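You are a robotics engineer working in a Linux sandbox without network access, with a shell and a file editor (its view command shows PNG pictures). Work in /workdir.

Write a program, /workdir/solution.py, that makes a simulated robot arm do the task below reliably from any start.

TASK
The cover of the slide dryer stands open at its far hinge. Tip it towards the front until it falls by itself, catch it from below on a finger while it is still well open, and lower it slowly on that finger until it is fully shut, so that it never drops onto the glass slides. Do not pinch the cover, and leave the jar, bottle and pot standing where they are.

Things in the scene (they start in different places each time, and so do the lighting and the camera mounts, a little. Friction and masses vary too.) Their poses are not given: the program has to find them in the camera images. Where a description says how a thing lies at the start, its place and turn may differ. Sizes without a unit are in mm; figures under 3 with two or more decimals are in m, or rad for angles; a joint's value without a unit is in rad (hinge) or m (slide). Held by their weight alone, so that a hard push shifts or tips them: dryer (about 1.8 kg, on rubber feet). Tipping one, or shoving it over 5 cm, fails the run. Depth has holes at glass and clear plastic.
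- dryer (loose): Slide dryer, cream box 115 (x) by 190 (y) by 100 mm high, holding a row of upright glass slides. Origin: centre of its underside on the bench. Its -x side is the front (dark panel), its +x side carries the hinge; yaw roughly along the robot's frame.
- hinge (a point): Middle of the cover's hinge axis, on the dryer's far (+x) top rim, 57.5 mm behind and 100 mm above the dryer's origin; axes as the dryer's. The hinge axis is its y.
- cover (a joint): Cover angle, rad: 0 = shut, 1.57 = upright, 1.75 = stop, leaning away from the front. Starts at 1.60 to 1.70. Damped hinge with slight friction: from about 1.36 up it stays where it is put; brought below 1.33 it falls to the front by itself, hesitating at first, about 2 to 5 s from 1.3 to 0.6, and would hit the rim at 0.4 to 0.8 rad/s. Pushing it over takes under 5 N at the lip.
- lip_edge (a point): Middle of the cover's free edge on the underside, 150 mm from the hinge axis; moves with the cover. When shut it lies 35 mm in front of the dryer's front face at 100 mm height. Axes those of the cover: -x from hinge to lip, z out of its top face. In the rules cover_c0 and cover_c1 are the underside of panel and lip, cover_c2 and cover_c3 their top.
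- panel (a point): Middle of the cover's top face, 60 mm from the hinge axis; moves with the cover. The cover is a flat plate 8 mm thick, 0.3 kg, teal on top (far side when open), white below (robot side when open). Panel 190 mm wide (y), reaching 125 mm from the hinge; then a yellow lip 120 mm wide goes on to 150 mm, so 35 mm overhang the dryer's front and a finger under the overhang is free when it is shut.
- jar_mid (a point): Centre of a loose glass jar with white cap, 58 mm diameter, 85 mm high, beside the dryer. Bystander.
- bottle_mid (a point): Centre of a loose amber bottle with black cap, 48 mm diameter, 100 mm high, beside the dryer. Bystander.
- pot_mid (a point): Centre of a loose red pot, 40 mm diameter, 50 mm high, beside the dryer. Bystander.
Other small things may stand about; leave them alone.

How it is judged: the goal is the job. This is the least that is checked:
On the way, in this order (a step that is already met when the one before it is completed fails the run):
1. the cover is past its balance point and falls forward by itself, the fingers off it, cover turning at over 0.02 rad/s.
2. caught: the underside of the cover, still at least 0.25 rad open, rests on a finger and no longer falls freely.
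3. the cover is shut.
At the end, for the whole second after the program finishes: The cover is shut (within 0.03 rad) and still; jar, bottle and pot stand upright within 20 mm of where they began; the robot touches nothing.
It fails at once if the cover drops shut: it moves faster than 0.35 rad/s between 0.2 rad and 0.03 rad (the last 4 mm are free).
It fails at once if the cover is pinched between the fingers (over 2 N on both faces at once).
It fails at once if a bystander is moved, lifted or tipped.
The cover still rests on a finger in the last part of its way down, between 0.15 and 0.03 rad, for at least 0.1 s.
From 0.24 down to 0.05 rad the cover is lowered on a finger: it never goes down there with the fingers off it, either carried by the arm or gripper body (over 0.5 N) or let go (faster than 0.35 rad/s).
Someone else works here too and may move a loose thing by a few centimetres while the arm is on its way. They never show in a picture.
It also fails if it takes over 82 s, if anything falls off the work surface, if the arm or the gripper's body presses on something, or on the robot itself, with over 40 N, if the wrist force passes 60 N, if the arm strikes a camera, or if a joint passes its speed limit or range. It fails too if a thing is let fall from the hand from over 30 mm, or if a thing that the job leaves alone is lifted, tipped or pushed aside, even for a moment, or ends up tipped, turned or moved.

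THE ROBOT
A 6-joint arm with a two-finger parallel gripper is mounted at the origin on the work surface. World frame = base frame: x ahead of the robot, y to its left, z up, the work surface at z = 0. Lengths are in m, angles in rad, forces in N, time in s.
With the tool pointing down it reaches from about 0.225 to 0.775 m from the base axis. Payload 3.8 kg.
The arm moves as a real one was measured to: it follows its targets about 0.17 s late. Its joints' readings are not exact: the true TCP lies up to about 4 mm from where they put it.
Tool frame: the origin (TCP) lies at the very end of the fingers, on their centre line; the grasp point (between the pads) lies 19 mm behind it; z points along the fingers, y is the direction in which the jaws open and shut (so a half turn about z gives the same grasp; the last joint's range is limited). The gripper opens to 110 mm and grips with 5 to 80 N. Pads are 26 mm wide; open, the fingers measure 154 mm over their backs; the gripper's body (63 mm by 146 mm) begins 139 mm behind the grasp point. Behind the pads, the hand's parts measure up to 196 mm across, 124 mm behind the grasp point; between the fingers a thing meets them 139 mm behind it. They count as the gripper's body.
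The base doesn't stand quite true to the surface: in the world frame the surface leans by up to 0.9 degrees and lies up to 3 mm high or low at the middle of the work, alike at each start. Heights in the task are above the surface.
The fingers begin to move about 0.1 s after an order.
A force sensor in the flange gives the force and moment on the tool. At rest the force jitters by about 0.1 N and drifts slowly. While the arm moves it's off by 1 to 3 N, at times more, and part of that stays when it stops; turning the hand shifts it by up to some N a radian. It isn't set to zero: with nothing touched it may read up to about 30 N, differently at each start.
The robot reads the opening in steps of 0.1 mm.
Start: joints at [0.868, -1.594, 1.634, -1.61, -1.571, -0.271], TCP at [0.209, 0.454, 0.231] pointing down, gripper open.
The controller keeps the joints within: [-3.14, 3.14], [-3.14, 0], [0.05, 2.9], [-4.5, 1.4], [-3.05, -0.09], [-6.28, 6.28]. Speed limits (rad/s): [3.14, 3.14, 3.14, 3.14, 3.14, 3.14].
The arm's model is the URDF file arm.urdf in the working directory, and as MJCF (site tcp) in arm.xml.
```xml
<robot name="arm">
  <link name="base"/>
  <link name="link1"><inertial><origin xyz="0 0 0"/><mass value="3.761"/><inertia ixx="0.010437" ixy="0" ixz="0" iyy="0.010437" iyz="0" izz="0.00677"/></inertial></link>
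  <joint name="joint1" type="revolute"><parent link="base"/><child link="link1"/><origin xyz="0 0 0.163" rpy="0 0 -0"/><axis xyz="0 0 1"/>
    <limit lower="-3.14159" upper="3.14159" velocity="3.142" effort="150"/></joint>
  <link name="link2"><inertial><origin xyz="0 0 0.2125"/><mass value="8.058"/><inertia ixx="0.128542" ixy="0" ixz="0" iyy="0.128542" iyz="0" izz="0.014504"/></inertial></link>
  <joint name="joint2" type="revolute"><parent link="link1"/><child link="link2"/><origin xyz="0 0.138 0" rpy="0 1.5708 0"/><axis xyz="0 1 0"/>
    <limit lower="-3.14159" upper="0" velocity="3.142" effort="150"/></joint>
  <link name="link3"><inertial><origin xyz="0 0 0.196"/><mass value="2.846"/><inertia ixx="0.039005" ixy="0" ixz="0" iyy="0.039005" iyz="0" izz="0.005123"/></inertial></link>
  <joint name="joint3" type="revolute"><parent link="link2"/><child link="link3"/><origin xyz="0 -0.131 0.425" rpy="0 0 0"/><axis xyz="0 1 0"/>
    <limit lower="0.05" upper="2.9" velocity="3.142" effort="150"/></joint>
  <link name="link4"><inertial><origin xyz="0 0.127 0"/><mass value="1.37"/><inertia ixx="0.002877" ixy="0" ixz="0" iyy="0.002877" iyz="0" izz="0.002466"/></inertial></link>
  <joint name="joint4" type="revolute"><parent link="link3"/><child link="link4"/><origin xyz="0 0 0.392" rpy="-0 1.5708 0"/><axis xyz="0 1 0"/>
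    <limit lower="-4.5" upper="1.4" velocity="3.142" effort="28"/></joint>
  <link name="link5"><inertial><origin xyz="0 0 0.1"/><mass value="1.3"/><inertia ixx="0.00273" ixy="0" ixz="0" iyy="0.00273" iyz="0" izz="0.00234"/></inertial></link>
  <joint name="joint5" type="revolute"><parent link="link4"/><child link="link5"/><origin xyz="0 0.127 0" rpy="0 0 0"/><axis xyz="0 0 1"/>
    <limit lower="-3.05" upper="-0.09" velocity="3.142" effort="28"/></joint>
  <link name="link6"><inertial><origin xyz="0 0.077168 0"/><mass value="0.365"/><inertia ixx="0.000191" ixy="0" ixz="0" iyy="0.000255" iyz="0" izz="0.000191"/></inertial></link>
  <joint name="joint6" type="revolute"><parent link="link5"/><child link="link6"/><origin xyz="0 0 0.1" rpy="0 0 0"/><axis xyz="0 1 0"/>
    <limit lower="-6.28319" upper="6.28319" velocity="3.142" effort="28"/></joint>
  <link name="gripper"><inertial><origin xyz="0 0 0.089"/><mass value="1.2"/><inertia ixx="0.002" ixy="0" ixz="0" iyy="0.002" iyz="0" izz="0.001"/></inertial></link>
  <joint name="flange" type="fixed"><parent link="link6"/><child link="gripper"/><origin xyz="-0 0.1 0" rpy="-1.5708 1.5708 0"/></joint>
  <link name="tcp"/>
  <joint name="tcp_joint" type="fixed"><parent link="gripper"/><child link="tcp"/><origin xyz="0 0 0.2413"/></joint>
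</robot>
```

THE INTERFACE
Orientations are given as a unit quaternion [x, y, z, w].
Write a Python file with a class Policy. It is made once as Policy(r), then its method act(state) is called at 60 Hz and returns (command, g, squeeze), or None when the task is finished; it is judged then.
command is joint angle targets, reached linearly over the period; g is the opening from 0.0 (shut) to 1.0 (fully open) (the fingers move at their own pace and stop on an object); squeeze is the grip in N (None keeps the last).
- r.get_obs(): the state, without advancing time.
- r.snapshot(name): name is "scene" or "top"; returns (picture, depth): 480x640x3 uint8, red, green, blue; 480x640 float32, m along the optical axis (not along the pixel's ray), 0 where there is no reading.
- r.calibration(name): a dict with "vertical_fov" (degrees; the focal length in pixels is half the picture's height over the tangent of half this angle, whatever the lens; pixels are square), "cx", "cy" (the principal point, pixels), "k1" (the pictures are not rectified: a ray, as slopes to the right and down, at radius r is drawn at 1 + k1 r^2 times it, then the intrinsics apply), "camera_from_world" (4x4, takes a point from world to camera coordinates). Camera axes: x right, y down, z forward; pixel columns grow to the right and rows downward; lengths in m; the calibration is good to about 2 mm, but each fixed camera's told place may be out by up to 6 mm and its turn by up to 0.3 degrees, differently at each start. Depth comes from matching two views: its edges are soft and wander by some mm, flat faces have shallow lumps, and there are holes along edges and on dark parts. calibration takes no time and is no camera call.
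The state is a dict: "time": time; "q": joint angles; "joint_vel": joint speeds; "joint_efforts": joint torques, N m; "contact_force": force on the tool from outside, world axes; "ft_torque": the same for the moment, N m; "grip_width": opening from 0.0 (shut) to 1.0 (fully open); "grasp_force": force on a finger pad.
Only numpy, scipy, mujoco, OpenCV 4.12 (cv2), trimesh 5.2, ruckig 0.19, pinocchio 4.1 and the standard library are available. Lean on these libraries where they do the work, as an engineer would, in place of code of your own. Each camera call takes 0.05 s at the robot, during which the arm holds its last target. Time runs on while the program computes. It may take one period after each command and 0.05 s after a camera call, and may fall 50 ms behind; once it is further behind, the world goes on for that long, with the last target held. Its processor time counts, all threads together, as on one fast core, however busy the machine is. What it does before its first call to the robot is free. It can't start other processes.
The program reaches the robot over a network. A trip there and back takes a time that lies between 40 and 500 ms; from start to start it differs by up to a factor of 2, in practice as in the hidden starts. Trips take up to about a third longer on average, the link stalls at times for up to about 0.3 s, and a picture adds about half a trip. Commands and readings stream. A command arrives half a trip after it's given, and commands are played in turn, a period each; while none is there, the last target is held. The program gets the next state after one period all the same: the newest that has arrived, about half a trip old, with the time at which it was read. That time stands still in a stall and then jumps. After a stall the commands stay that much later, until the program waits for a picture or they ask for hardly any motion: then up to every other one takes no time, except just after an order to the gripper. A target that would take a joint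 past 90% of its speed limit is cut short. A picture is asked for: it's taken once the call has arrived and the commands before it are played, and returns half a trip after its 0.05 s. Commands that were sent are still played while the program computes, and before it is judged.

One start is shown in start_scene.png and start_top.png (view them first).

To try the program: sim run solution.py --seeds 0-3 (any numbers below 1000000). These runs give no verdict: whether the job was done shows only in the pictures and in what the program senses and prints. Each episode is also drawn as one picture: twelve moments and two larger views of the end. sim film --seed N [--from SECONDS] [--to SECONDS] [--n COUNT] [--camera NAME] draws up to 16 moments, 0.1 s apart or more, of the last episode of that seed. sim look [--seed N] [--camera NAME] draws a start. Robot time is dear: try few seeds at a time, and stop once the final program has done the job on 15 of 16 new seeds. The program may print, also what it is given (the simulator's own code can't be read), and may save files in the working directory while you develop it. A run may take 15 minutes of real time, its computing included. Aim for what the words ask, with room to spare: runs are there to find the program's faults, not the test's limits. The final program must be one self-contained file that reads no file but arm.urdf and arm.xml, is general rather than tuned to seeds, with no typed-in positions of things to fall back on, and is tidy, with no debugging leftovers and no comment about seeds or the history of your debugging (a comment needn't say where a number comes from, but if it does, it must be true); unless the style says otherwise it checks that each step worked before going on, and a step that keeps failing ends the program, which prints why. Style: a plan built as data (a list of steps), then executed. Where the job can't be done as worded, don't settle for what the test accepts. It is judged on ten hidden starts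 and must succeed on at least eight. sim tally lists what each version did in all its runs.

View /workdir/start_scene.png

View /workdir/start_top.png

```bash
cd /workdir; ls -la; cat arm.xml; sim --help; sim run --help; nproc
```

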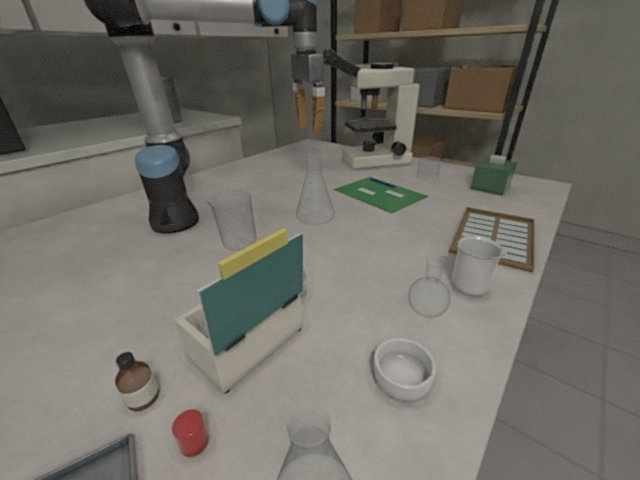

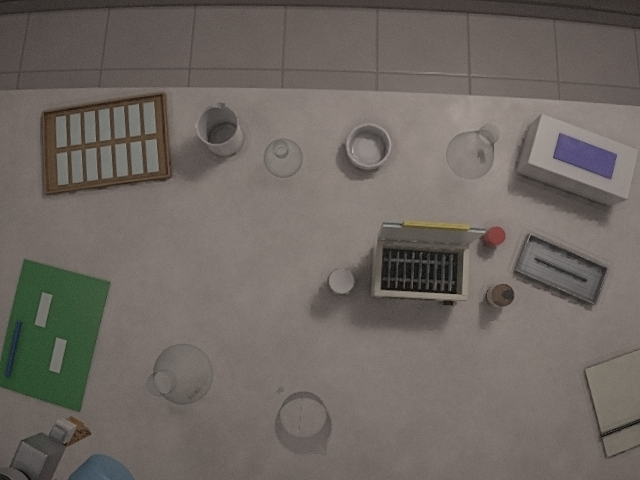

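```text
total 776
drwxr-xr-x  3 agent agent   4096 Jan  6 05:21 .
drwxr-xr-x 23 root  root    4096 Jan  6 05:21 ..
-rw-r--r--  1 agent agent   2853 Jan  1  1970 arm.urdf
-rw-r--r--  1 agent agent   1907 Jan  1  1970 arm.xml
drwxr-xr-x  2 agent agent   4096 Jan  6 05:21 pics
-rw-r--r--  1 agent agent 387823 Jan  1  1970 start_scene.png
-rw-r--r--  1 agent agent 384031 Jan  1  1970 start_top.png
<mujoco model="arm">
  <compiler angle="radian" eulerseq="XYZ"/>
  <worldbody>
    <body name="link1" pos="0 0 0.163" euler="0 0 -0">
      <joint name="joint1" axis="0 0 1" range="-3.14159 3.14159" armature="2.93"/>
      <inertial pos="0 0 0" mass="3.761" fullinertia="0.010437 0.010437 0.00677 0 0 0"/>
      <body name="link2" pos="0 0.138 0" euler="0 1.5708 0">
        <joint name="joint2" axis="0 1 0" range="-3.14159 0" armature="2.94"/>
        <inertial pos="0 0 0.2125" mass="8.058" fullinertia="0.128542 0.128542 0.014504 0 0 0"/>
        <body name="link3" pos="0 -0.131 0.425" euler="0 0 0">
          <joint name="joint3" axis="0 1 0" range="0.05 2.9" armature="2.6"/>
          <inertial pos="0 0 0.196" mass="2.846" fullinertia="0.039005 0.039005 0.005123 0 0 0"/>
          <body name="link4" pos="0 0 0.392" euler="-0 1.5708 0">
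            <joint name="joint4" axis="0 1 0" range="-4.5 1.4" armature="0.307"/>
            <inertial pos="0 0.127 0" mass="1.37" fullinertia="0.002877 0.002877 0.002466 0 0 0"/>
            <body name="link5" pos="0 0.127 0" euler="0 0 0">
              <joint name="joint5" axis="0 0 1" range="-3.05 -0.09" armature="0.302"/>
              <inertial pos="0 0 0.1" mass="1.3" fullinertia="0.00273 0.00273 0.00234 0 0 0"/>
              <body name="link6" pos="0 0 0.1" euler="0 0 0">
                <joint name="joint6" axis="0 1 0" range="-6.28319 6.28319" armature="0.292"/>
                <inertial pos="0 0.077168 0" mass="0.365" fullinertia="0.000191 0.000255 0.000191 0 0 0"/>
                <body name="gripper" pos="-0 0.1 0" euler="-1.5708 1.5708 0">
                  <inertial pos="0 0 0.089" mass="1.2" diaginertia="0.002 0.002 0.001"/>
                  <site name="tcp" pos="0 0 0.2413"/>
                </body>
              </body>
            </body>
          </body>
        </body>
      </body>
    </body>
  </worldbody>
</mujoco>usage: sim [-h] {run,look,film,tally} ...

positional arguments:
  {run,look,film,tally}

options:
  -h, --help            show this help message and exit
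usage: sim run [-h] [--seeds SEEDS] [--film] program

positional arguments:
  program

options:
  -h, --help     show this help message and exit
  --seeds SEEDS
  --film
4
```

```bash
cd /workdir; mkdir -p data; cat > probe.py <<'E'
import numpy as np, pickle, time, os
class Policy:
    def __init__(s,r):
        s.r=r
        d={}
        d['obs']=r.get_obs()
        for n in('scene','top'):
            d[n]=r.snapshot(n); d[n+'_cal']=r.calibration(n)
            print(r.get_obs()['time'])
        for n in('scene','top'):
            d[n+'2']=r.snapshot(n)
        k=len(os.listdir('data'))
        pickle.dump(d,open(f'data/d{k}.pkl','wb'))
        print(k,d['obs'],d['scene_cal'],d['top_cal'])
    def act(s,st): return None
E
sim run probe.py --seeds 0-7; ls data pics; sim look --help; sim film --help
```

```text
seed 0: ran (2.88 s)
  peaks (forces smoothed over 0.04 s; joint_speed as a share of its limit): {'wrist_N': 0.02, 'joint_speed': 0.0}
  printed:
    0.2667
    0.7
    3 {'time': 0.0, 'q': array([ 0.867684, -1.594308,  1.633824, -1.610292, -1.5708  , -0.271332]), 'joint_vel': array([ 1.01333735e-03, -5.72296056e-04, -1.91294279e-03, -1.17774642e-03,
           -1.82629321e-03, -6.60517944e-05]), 'joint_efforts': array([ 3.44720583e-01, -2.33344659e+01, -2.45909039e+01, -2.86378502e+00,
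            4.53494731e-02,  9.29526505e-03]), 'contact_force': array([  3.70058444,   6.52263643, -10.88778631]), 'ft_torque': array([ 0.28867561, -0.04670786,  0.07061959]), 'grasp_force': 0.0, 'grip_width': 1.0003529411764707} {'vertical_fov': 74.0, 'cx': 321.4118164387232, 'cy': 239.58430253280804, 'k1': 0.018669916304044867, 'camera_from_world': array([[ 0.78923141,  0.61408957,  0.00279052, -0.49329327],
           [ 0.34703408, -0.44225202, -0.82703113, -0.09252624],
           [-0.50663708,  0.65368735, -0.56214919,  1.06366455],
           [ 0.        ,  0.        ,  0.        ,  1.        ]])} {'vertical_fov': 43.090005359114194, 'cx': 328.8295851784766, 'cy': 236.20481780781418, 'k1': -0.19038374806429137, 'camera_from_world': array([[-0.0074128 , -0.99988235,  0.01342899, -0.01430902],
           [-0.99108017,  0.00555925, -0.133151  ,  0.65477895],
           [ 0.13306068, -0.01429622, -0.99100478,  1.21508478],
           [ 0.        ,  0.        ,  0.        ,  1.        ]])}
seed 1: ran (2.57 s)
  peaks (forces smoothed over 0.04 s; joint_speed as a share of its limit): {'wrist_N': 0.02, 'joint_speed': 0.0}
  printed:
    0.225
    0.5333
    0 {'time': 0.0, 'q': array([ 0.867708, -1.594296,  1.6338  , -1.610316, -1.5708  , -0.271296]), 'joint_vel': array([-0.000405  ,  0.00042753, -0.00161044, -0.00040949,  0.0021205 ,
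            0.00172356]), 'joint_efforts': array([ 3.49740948e-01, -2.33648240e+01, -2.45794457e+01, -2.86034693e+00,
            7.09321352e-02,  2.15937859e-02]), 'contact_force': array([ 0.80835759, -6.63880091, -2.81891064]), 'ft_torque': array([ 0.00478128, -0.03238835,  0.08524736]), 'grasp_force': 0.0, 'grip_width': 1.0003529411764707} {'vertical_fov': 74.0, 'cx': 321.4118164387232, 'cy': 239.58430253280804, 'k1': 0.018669916304044867, 'camera_from_world': array([[ 0.80355816,  0.59514708,  0.00970698, -0.50806036],
           [ 0.3084061 , -0.40234601, -0.86197643, -0.0624833 ],
           [-0.5090972 ,  0.69564189, -0.50685541,  1.0528187 ],
           [ 0.        ,  0.        ,  0.        ,  1.        ]])} {'vertical_fov': 43.090005359114194, 'cx': 328.8295851784766, 'cy': 236.20481780781418, 'k1': -0.19038374806429137, 'camera_from_world': array([[-0.02004818, -0.99976736,  0.00795645,  0.00920597],
           [-0.98964001,  0.01871227, -0.14234644,  0.65117415],
           [ 0.14216444, -0.01072781, -0.98978492,  1.23225326],
           [ 0.        ,  0.        ,  0.        ,  1.        ]])}
seed 2: ran (2.86 s)
  peaks (forces smoothed over 0.04 s; joint_speed as a share of its limit): {'wrist_N': 0.02, 'joint_speed': 0.0}
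  printed:
    0.275
    0.6333
    2 {'time': 0.0, 'q': array([ 0.867732, -1.594296,  1.633812, -1.610292, -1.570812, -0.271272]), 'joint_vel': array([-0.00066077, -0.00085303,  0.0014453 ,  0.00041589,  0.00112668,
           -0.00157419]), 'joint_efforts': array([ 3.44803751e-01, -2.33852311e+01, -2.45918087e+01, -2.86424654e+00,
            4.74501529e-02, -1.66415334e-02]), 'contact_force': array([-0.28195693, -2.18400377, -9.45553189]), 'ft_torque': array([-0.05556577, -0.1263629 ,  0.03149674]), 'grasp_force': 0.0, 'grip_width': 1.0003529411764707} {'vertical_fov': 74.0, 'cx': 321.4118164387232, 'cy': 239.58430253280804, 'k1': 0.018669916304044867, 'camera_from_world': array([[ 0.77799529,  0.62795014, -0.02004875, -0.48373881],
           [ 0.33821359, -0.44549374, -0.82894324, -0.10005929],
           [-0.52946662,  0.63813317, -0.5589733 ,  1.07578303],
           [ 0.        ,  0.        ,  0.        ,  1.        ]])} {'vertical_fov': 43.090005359114194, 'cx': 328.8295851784766, 'cy': 236.20481780781418, 'k1': -0.19038374806429137, 'camera_from_world': array([[ 0.01417663, -0.99916316,  0.03836662, -0.03013306],
           [-0.99037959, -0.01931351, -0.13702287,  0.65723541],
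           [ 0.13764919, -0.036055  , -0.9898246 ,  1.23890958],
           [ 0.        ,  0.        ,  0.        ,  1.        ]])}
seed 3: ran (2.53 s)
  peaks (forces smoothed over 0.04 s; joint_speed as a share of its limit): {'wrist_N': 0.02, 'joint_speed': 0.0}
  printed:
    0.2333
    0.5333
    1 {'time': 0.0, 'q': array([ 0.867708, -1.594296,  1.6338  , -1.610304, -1.570776, -0.271296]), 'joint_vel': array([-0.00099855,  0.00109076,  0.00036547,  0.00082417, -0.00052129,
           -0.00109253]), 'joint_efforts': array([ 3.25427185e-01, -2.34195170e+01, -2.45970243e+01, -2.83827347e+00,
            5.83748329e-02, -3.28510458e-03]), 'contact_force': array([3.20658961, 0.27146013, 0.85486039]), 'ft_torque': array([-0.00565868, -0.03638865,  0.02219029]), 'grasp_force': 0.0, 'grip_width': 1.0003529411764707} {'vertical_fov': 74.0, 'cx': 321.4118164387232, 'cy': 239.58430253280804, 'k1': 0.018669916304044867, 'camera_from_world': array([[ 0.78312818,  0.62184789, -0.0039307 , -0.48935801],
           [ 0.34228054, -0.43631324, -0.8321507 , -0.10374636],
           [-0.51918617,  0.65033526, -0.55453563,  1.07908974],
           [ 0.        ,  0.        ,  0.        ,  1.        ]])} {'vertical_fov': 43.090005359114194, 'cx': 328.8295851784766, 'cy': 236.20481780781418, 'k1': -0.19038374806429137, 'camera_from_world': array([[ 0.02334775, -0.9997197 ,  0.00392388, -0.00623848],
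           [-0.99393445, -0.0236342 , -0.10740452,  0.63271577],
           [ 0.10746715, -0.00139242, -0.99420766,  1.25806117],
           [ 0.        ,  0.        ,  0.        ,  1.        ]])}
seed 4: ran (2.83 s)
  peaks (forces smoothed over 0.04 s; joint_speed as a share of its limit): {'wrist_N': 0.02, 'joint_speed': 0.0}
  printed:
    0.2417
    0.6667
    6 {'time': 0.0, 'q': array([ 0.867708, -1.594296,  1.633812, -1.61028 , -1.570788, -0.271296]), 'joint_vel': array([-0.00023646,  0.00055166, -0.00044237, -0.00123964, -0.00106276,
            0.00042183]), 'joint_efforts': array([ 3.40766311e-01, -2.34031937e+01, -2.45971280e+01, -2.85506576e+00,
            2.67459775e-02, -1.26338415e-02]), 'contact_force': array([-8.30295784, -0.95311434, -2.36283376]), 'ft_torque': array([-0.05567063,  0.24574998,  0.10385443]), 'grasp_force': 0.0, 'grip_width': 1.0003529411764707} {'vertical_fov': 74.0, 'cx': 321.4118164387232, 'cy': 239.58430253280804, 'k1': 0.018669916304044867, 'camera_from_world': array([[ 0.77052263,  0.63733365, -0.01003506, -0.48116916],
           [ 0.32856655, -0.41062208, -0.85054896, -0.05904146],
           [-0.54620409,  0.65207003, -0.52580013,  1.07361849],
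           [ 0.        ,  0.        ,  0.        ,  1.        ]])} {'vertical_fov': 43.090005359114194, 'cx': 328.8295851784766, 'cy': 236.20481780781418, 'k1': -0.19038374806429137, 'camera_from_world': array([[ 0.01203865, -0.99992428, -0.00255242, -0.00512928],
           [-0.9894104 , -0.01154274, -0.14468525,  0.65581767],
           [ 0.14464483,  0.00426721, -0.98947444,  1.23394978],
           [ 0.        ,  0.        ,  0.        ,  1.        ]])}
seed 5: ran (2.93 s)
  peaks (forces smoothed over 0.04 s; joint_speed as a share of its limit): {'wrist_N': 0.02, 'joint_speed': 0.0}
  printed:
    0.4417
    0.8333
    4 {'time': 0.0, 'q': array([ 0.867708, -1.594308,  1.6338  , -1.610328, -1.570788, -0.27132 ]), 'joint_vel': array([ 5.45027058e-04,  2.23059111e-03, -8.58919118e-04, -2.15474266e-03,
            5.16024072e-04, -9.83001130e-05]), 'joint_efforts': array([ 3.43056273e-01, -2.34456246e+01, -2.46203163e+01, -2.84439529e+00,
            2.05323842e-02,  1.08130784e-02]), 'contact_force': array([ 1.24720483, -7.58264042, -1.57136573]), 'ft_torque': array([-0.48191227, -0.01519211, -0.31451178]), 'grasp_force': 0.0, 'grip_width': 1.0003529411764707} {'vertical_fov': 74.0, 'cx': 321.4118164387232, 'cy': 239.58430253280804, 'k1': 0.018669916304044867, 'camera_from_world': array([[ 0.79996621,  0.59975902,  0.01852546, -0.51554372],
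           [ 0.33350158, -0.41873895, -0.84465045, -0.07922556],
           [-0.49882939,  0.68187009, -0.53499759,  1.0584011 ],
           [ 0.        ,  0.        ,  0.        ,  1.        ]])} {'vertical_fov': 43.090005359114194, 'cx': 328.8295851784766, 'cy': 236.20481780781418, 'k1': -0.19038374806429137, 'camera_from_world': array([[-0.01638203, -0.99946093,  0.02845117, -0.00726015],
           [-0.9915782 ,  0.01258359, -0.12889654,  0.64315392],
           [ 0.12846904, -0.03032314, -0.99124982,  1.2309779 ],
           [ 0.        ,  0.        ,  0.        ,  1.        ]])}
seed 6: ran (2.38 s)
  peaks (forces smoothed over 0.04 s; joint_speed as a share of its limit): {'wrist_N': 0.02, 'joint_speed': 0.0}
  printed:
    0.175
    0.4833
    5 {'time': 0.0, 'q': array([ 0.867684, -1.594308,  1.6338  , -1.610304, -1.570824, -0.271284]), 'joint_vel': array([-0.00112108,  0.00183432,  0.00029212, -0.00140159, -0.00077319,
            0.00057485]), 'joint_efforts': array([ 3.33567376e-01, -2.34056372e+01, -2.45933404e+01, -2.83337041e+00,
            6.96064556e-02,  1.03870475e-02]), 'contact_force': array([-3.1612403 ,  8.86721688,  0.93831346]), 'ft_torque': array([ 0.29022706,  0.10394347, -0.03829972]), 'grasp_force': 0.0, 'grip_width': 1.0003529411764707} {'vertical_fov': 74.0, 'cx': 321.4118164387232, 'cy': 239.58430253280804, 'k1': 0.018669916304044867, 'camera_from_world': array([[ 0.79799915,  0.60263412,  0.00542923, -0.505858  ],
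           [ 0.32950117, -0.42874208, -0.8411951 , -0.07172898],
           [-0.50460513,  0.67306191, -0.54070447,  1.05974827],
           [ 0.        ,  0.        ,  0.        ,  1.        ]])} {'vertical_fov': 43.090005359114194, 'cx': 328.8295851784766, 'cy': 236.20481780781418, 'k1': -0.19038374806429137, 'camera_from_world': array([[ 0.01260102, -0.99981359,  0.01462838, -0.02948109],
           [-0.99305561, -0.01422451, -0.11678279,  0.65559358],
           [ 0.1169691 , -0.01305521, -0.99304974,  1.23791467],
           [ 0.        ,  0.        ,  0.        ,  1.        ]])}
seed 7: ran (3.15 s)
  peaks (forces smoothed over 0.04 s; joint_speed as a share of its limit): {'wrist_N': 0.02, 'joint_speed': 0.0}
  printed:
    0.375
    0.7833
    7 {'time': 0.0, 'q': array([ 0.867696, -1.594284,  1.6338  , -1.610328, -1.570788, -0.27132 ]), 'joint_vel': array([-0.00083018,  0.00014345,  0.00024939, -0.00013941,  0.00158459,
           -0.00125163]), 'joint_efforts': array([  0.34016517, -23.37953549, -24.61210499,  -2.81129193,
             0.02971098,  -0.03216088]), 'contact_force': array([ 1.90049163, -6.19247941,  0.61553681]), 'ft_torque': array([-0.14632563, -0.04754429, -0.00244417]), 'grasp_force': 0.0, 'grip_width': 1.0003529411764707} {'vertical_fov': 74.0, 'cx': 321.4118164387232, 'cy': 239.58430253280804, 'k1': 0.018669916304044867, 'camera_from_world': array([[ 0.81502539,  0.57892027, -0.02418552, -0.50557416],
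           [ 0.28724792, -0.43994399, -0.85084541, -0.06097399],
           [-0.50321193,  0.68651337, -0.52485916,  1.04410482],
           [ 0.        ,  0.        ,  0.        ,  1.        ]])} {'vertical_fov': 43.090005359114194, 'cx': 328.8295851784766, 'cy': 236.20481780781418, 'k1': -0.19038374806429137, 'camera_from_world': array([[ 2.97656446e-02, -9.99556359e-01, -1.04521240e-03,
            -1.19011111e-02],
           [-9.88918125e-01, -2.92966597e-02, -1.45542597e-01,
             6.49919489e-01],
           [ 1.45447407e-01,  5.36579868e-03, -9.89351434e-01,
             1.21473556e+00],
           [ 0.00000000e+00,  0.00000000e+00,  0.00000000e+00,
             1.00000000e+00]])}
8 run
data:
d0.pkl
d1.pkl
d2.pkl
d3.pkl
d4.pkl
d5.pkl
d6.pkl
d7.pkl

pics:
usage: sim look [-h] [--seed SEED] [--camera CAMERA]

options:
  -h, --help       show this help message and exit
  --seed SEED
  --camera CAMERA
usage: sim film [-h] [--seed SEED] [--from START] [--to STOP] [--n N]
                [--camera CAMERA]

options:
  -h, --help       show this help message and exit
  --seed SEED
  --from START
  --to STOP
  --n N
  --camera CAMERA
```

```bash
cd /workdir; cat > v.py <<'E'
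import pickle,numpy as np,cv2
D=[pickle.load(open(f'data/d{k}.pkl','rb')) for k in range(8)]
for n in('scene','top'):
    im=[d[n][0] for d in D[:6]]
    cv2.imwrite(f'{n}_all.png',np.vstack([np.hstack(im[i:i+3]) for i in(0,3)])[...,::-1])
rows=[]
for n,lo,hi in(('scene',.3,1.2),('top',.9,1.3)):
    d=D[0][n][1]; c=cv2.applyColorMap((np.clip((d-lo)/(hi-lo),0,1)*255).astype(np.uint8),cv2.COLORMAP_TURBO); c[d==0]=0
    rows.append(np.hstack([D[0][n][0][...,::-1],c]))
cv2.imwrite('dep.png',np.vstack(rows))
for d in D:
    print([np.linalg.inv(d[n+'_cal']['camera_from_world'])[:3,3].round(3) for n in('scene','top')])
E
python v.py; ls pics
```

View /workdir/scene_all.png

View /workdir/top_all.png

View /workdir/dep.png

```text
[array([ 0.964, -0.455,  0.485]), array([0.469, 0.01 , 1.312])]
[array([ 0.979, -0.443,  0.51 ]), array([0.494, 0.01 , 1.319])]
[array([ 0.98 , -0.427,  0.509]), array([0.481, 0.027, 1.318])]
[array([ 0.96 , -0.433,  0.523]), array([ 4.870e-01, -1.000e-03,  1.292e+00])]
[array([ 0.967, -0.446,  0.509]), array([0.479, 0.022, 1.303])]
[array([ 0.962, -0.439,  0.515]), array([ 0.507, -0.004,  1.306])]
[array([ 0.977, -0.418,  0.509]), array([ 0.47 , -0.003,  1.316])]
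[array([ 0.955, -0.451,  0.484]), array([4.660e-01, 1.000e-03, 1.296e+00])]
```

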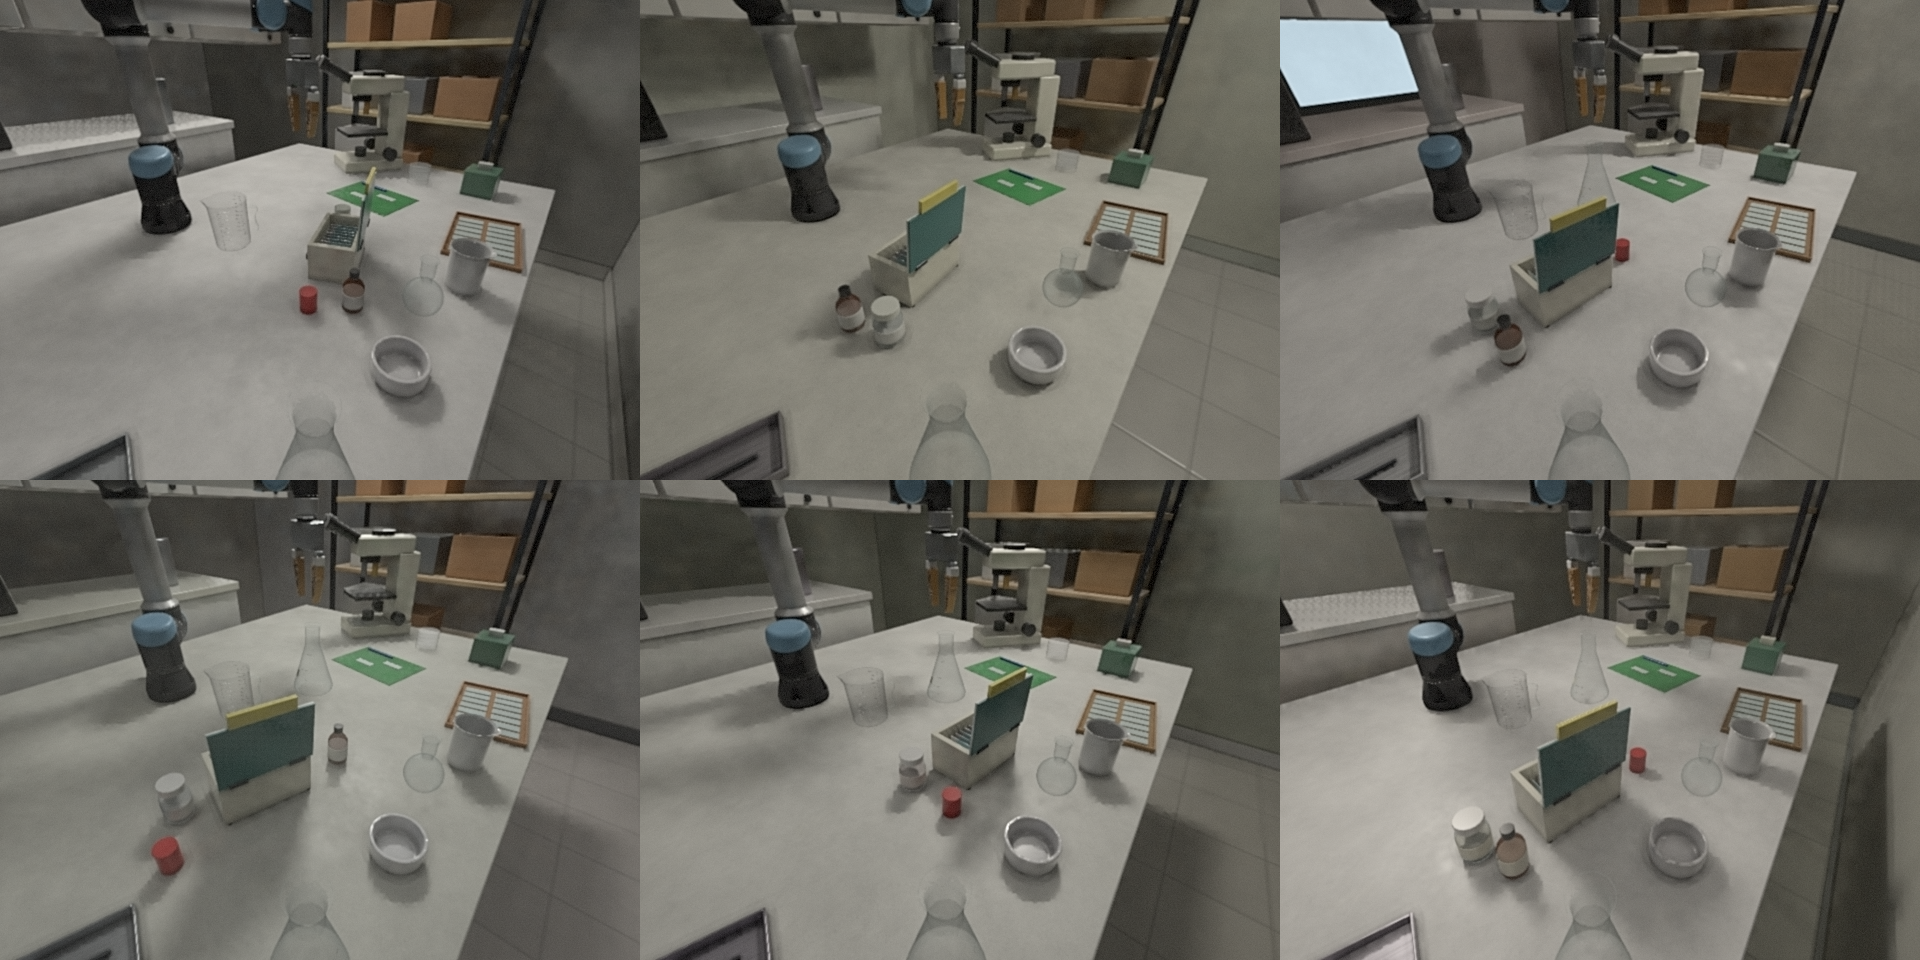

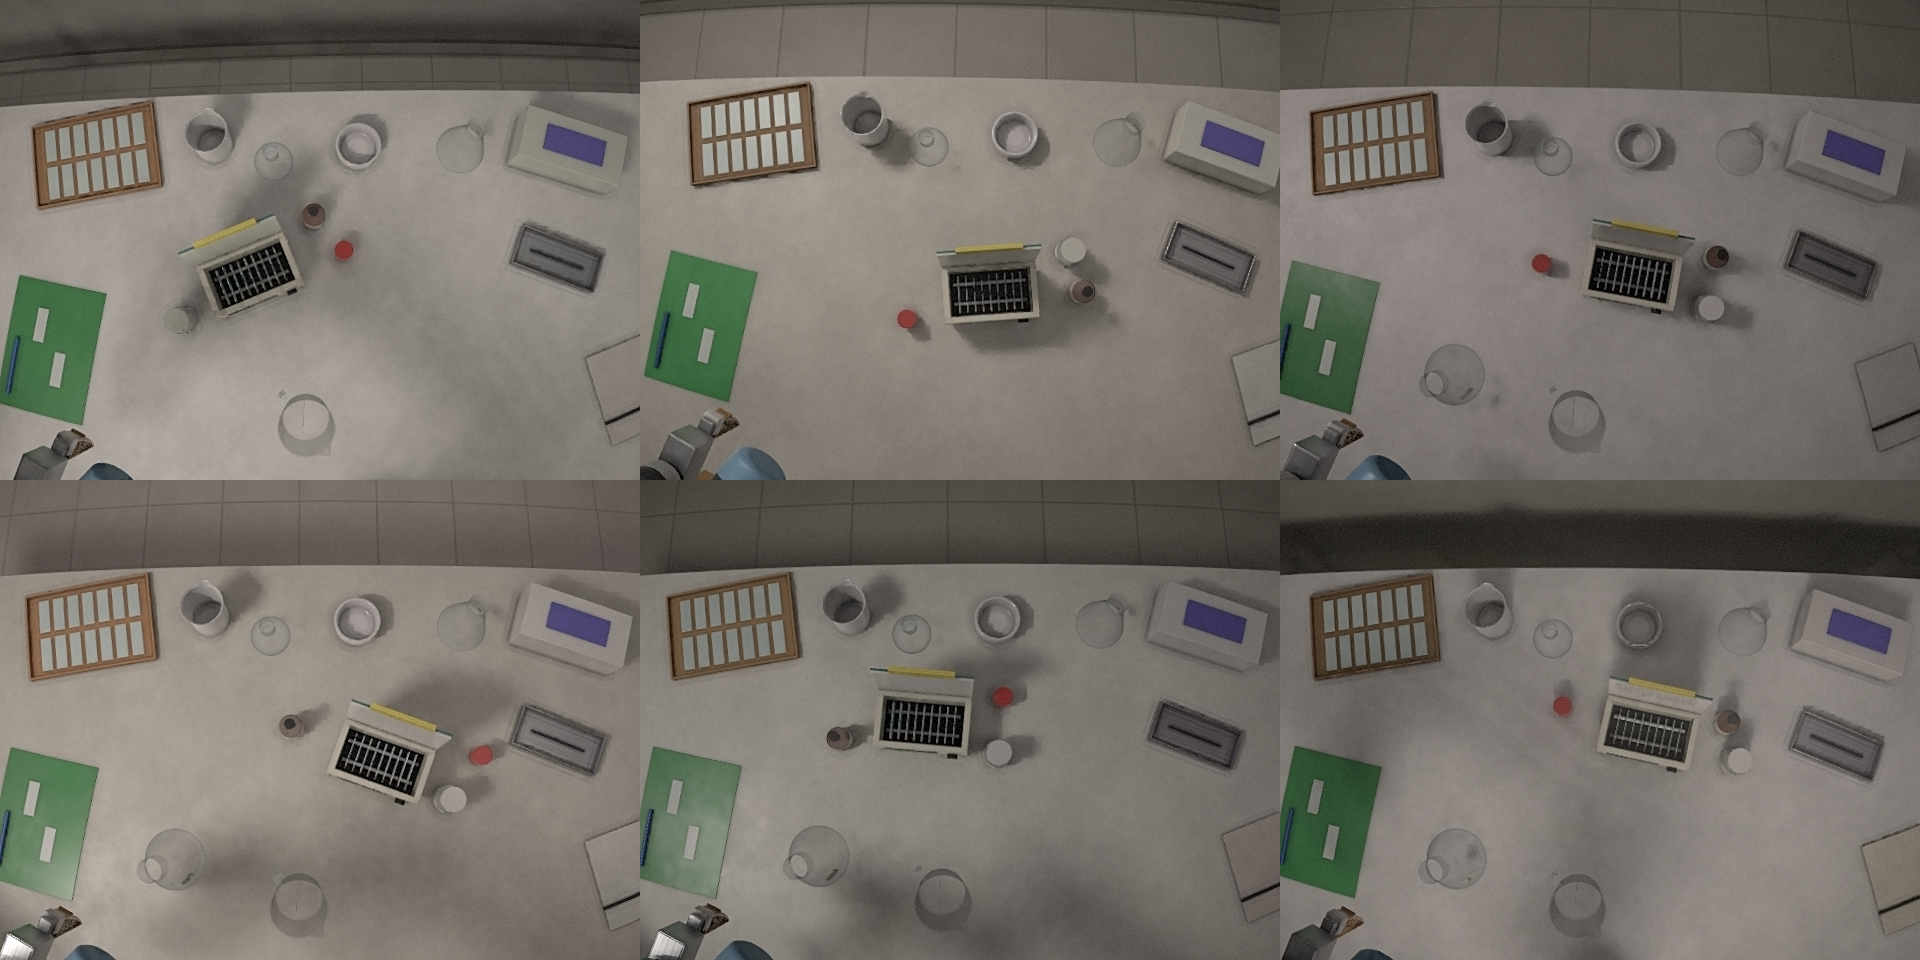

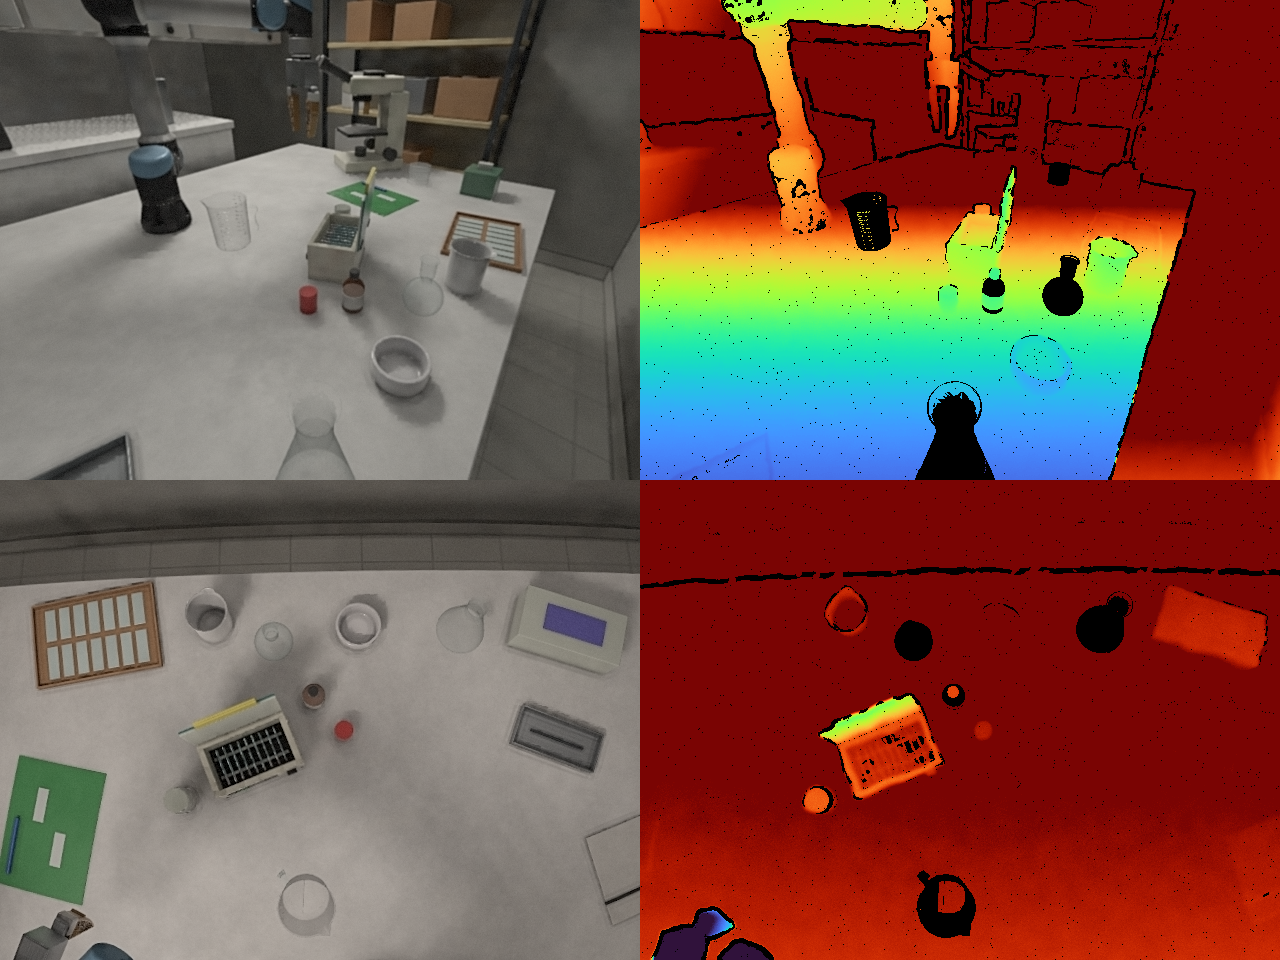

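```bash
cd /workdir; cat > v2.py <<'E'
import pickle,numpy as np,cv2
D=[pickle.load(open(f'data/d{k}.pkl','rb')) for k in range(8)]
def crop(im,x,y,w=160,s=4): return cv2.resize(im[y:y+w,x:x+w],None,fx=s,fy=s,interpolation=cv2.INTER_CUBIC)[...,::-1]
def hm(d,n):
    c=d[n+'_cal'];dep=d[n][1];f=240/np.tan(np.radians(c['vertical_fov'])/2)
    u,v=np.meshgrid(np.arange(640),np.arange(480));x=np.stack([(u-c['cx'])/f,(v-c['cy'])/f],-1);p=x.copy()
    for i in range(10):p=x/(1+c['k1']*(p**2).sum(-1,keepdims=True))
    P=np.concatenate([p,np.ones((480,640,1))],-1)*dep[...,None];T=np.linalg.inv(c['camera_from_world'])
    return P@T[:3,:3].T+T[:3,3]
def col(d,n):
    z=hm(d,n)[...,2];c=cv2.applyColorMap((np.clip(z/.27,0,1)*255).astype(np.uint8),cv2.COLORMAP_TURBO);c[d[n][1]==0]=0;return c[...,::-1]
a=np.hstack([crop(D[1]['top'][0],270,200),crop(D[1]['scene'][0],200,165),crop(D[3]['scene'][0],230,10)])
b=np.hstack([crop(col(D[1],'top'),270,200),crop(col(D[1],'scene'),200,165),crop(D[4]['top'][0],0,320)])
cv2.imwrite('z.png',np.vstack([a,b]))
for d in D:
  for n in('scene','top'):
    P=hm(d,n);m=(d[n][1]>0)&(abs(P[...,2])<.02)&(P[...,0]>.25)&(P[...,0]<.8)&(abs(P[...,1])<.35);Q=P[m]
    for i in range(4):
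        A=np.c_[Q[:,0]-.55,Q[:,1],np.ones(len(Q))];w=np.linalg.lstsq(A,Q[:,2],rcond=None)[0];r=Q[:,2]-A@w;Q=Q[abs(r)<2.5*r.std()]
    print(n,w.round(4),r.std().round(4),end='  ')
  print()
E
python v2.py
```

View /workdir/z.png

```text
scene [ 0.0116 -0.0078 -0.0054] 0.0012  top [ 0.0089 -0.0064 -0.0037] 0.0029  
scene [ 0.0115 -0.0124 -0.0032] 0.0013  top [ 0.0082 -0.0155  0.0033] 0.0029  
scene [ 0.0109 -0.0057 -0.004 ] 0.0012  top [ 0.0134 -0.0111  0.0004] 0.0029  
scene [ 0.0059 -0.007   0.0048] 0.0012  top [ 0.0088 -0.0094 -0.0029] 0.0029  
scene [ 0.0079 -0.0129 -0.0026] 0.0013  top [ 0.0099 -0.0109 -0.0095] 0.0029  
scene [ 0.0126 -0.0108  0.0007] 0.0013  top [ 0.011  -0.0167  0.0029] 0.0029  
scene [ 0.0072 -0.0094  0.0026] 0.0013  top [ 0.0082 -0.0117 -0.0101] 0.0029  
scene [ 0.0073 -0.0093 -0.0022] 0.0012  top [ 0.014  -0.0115 -0.0045] 0.0029
```

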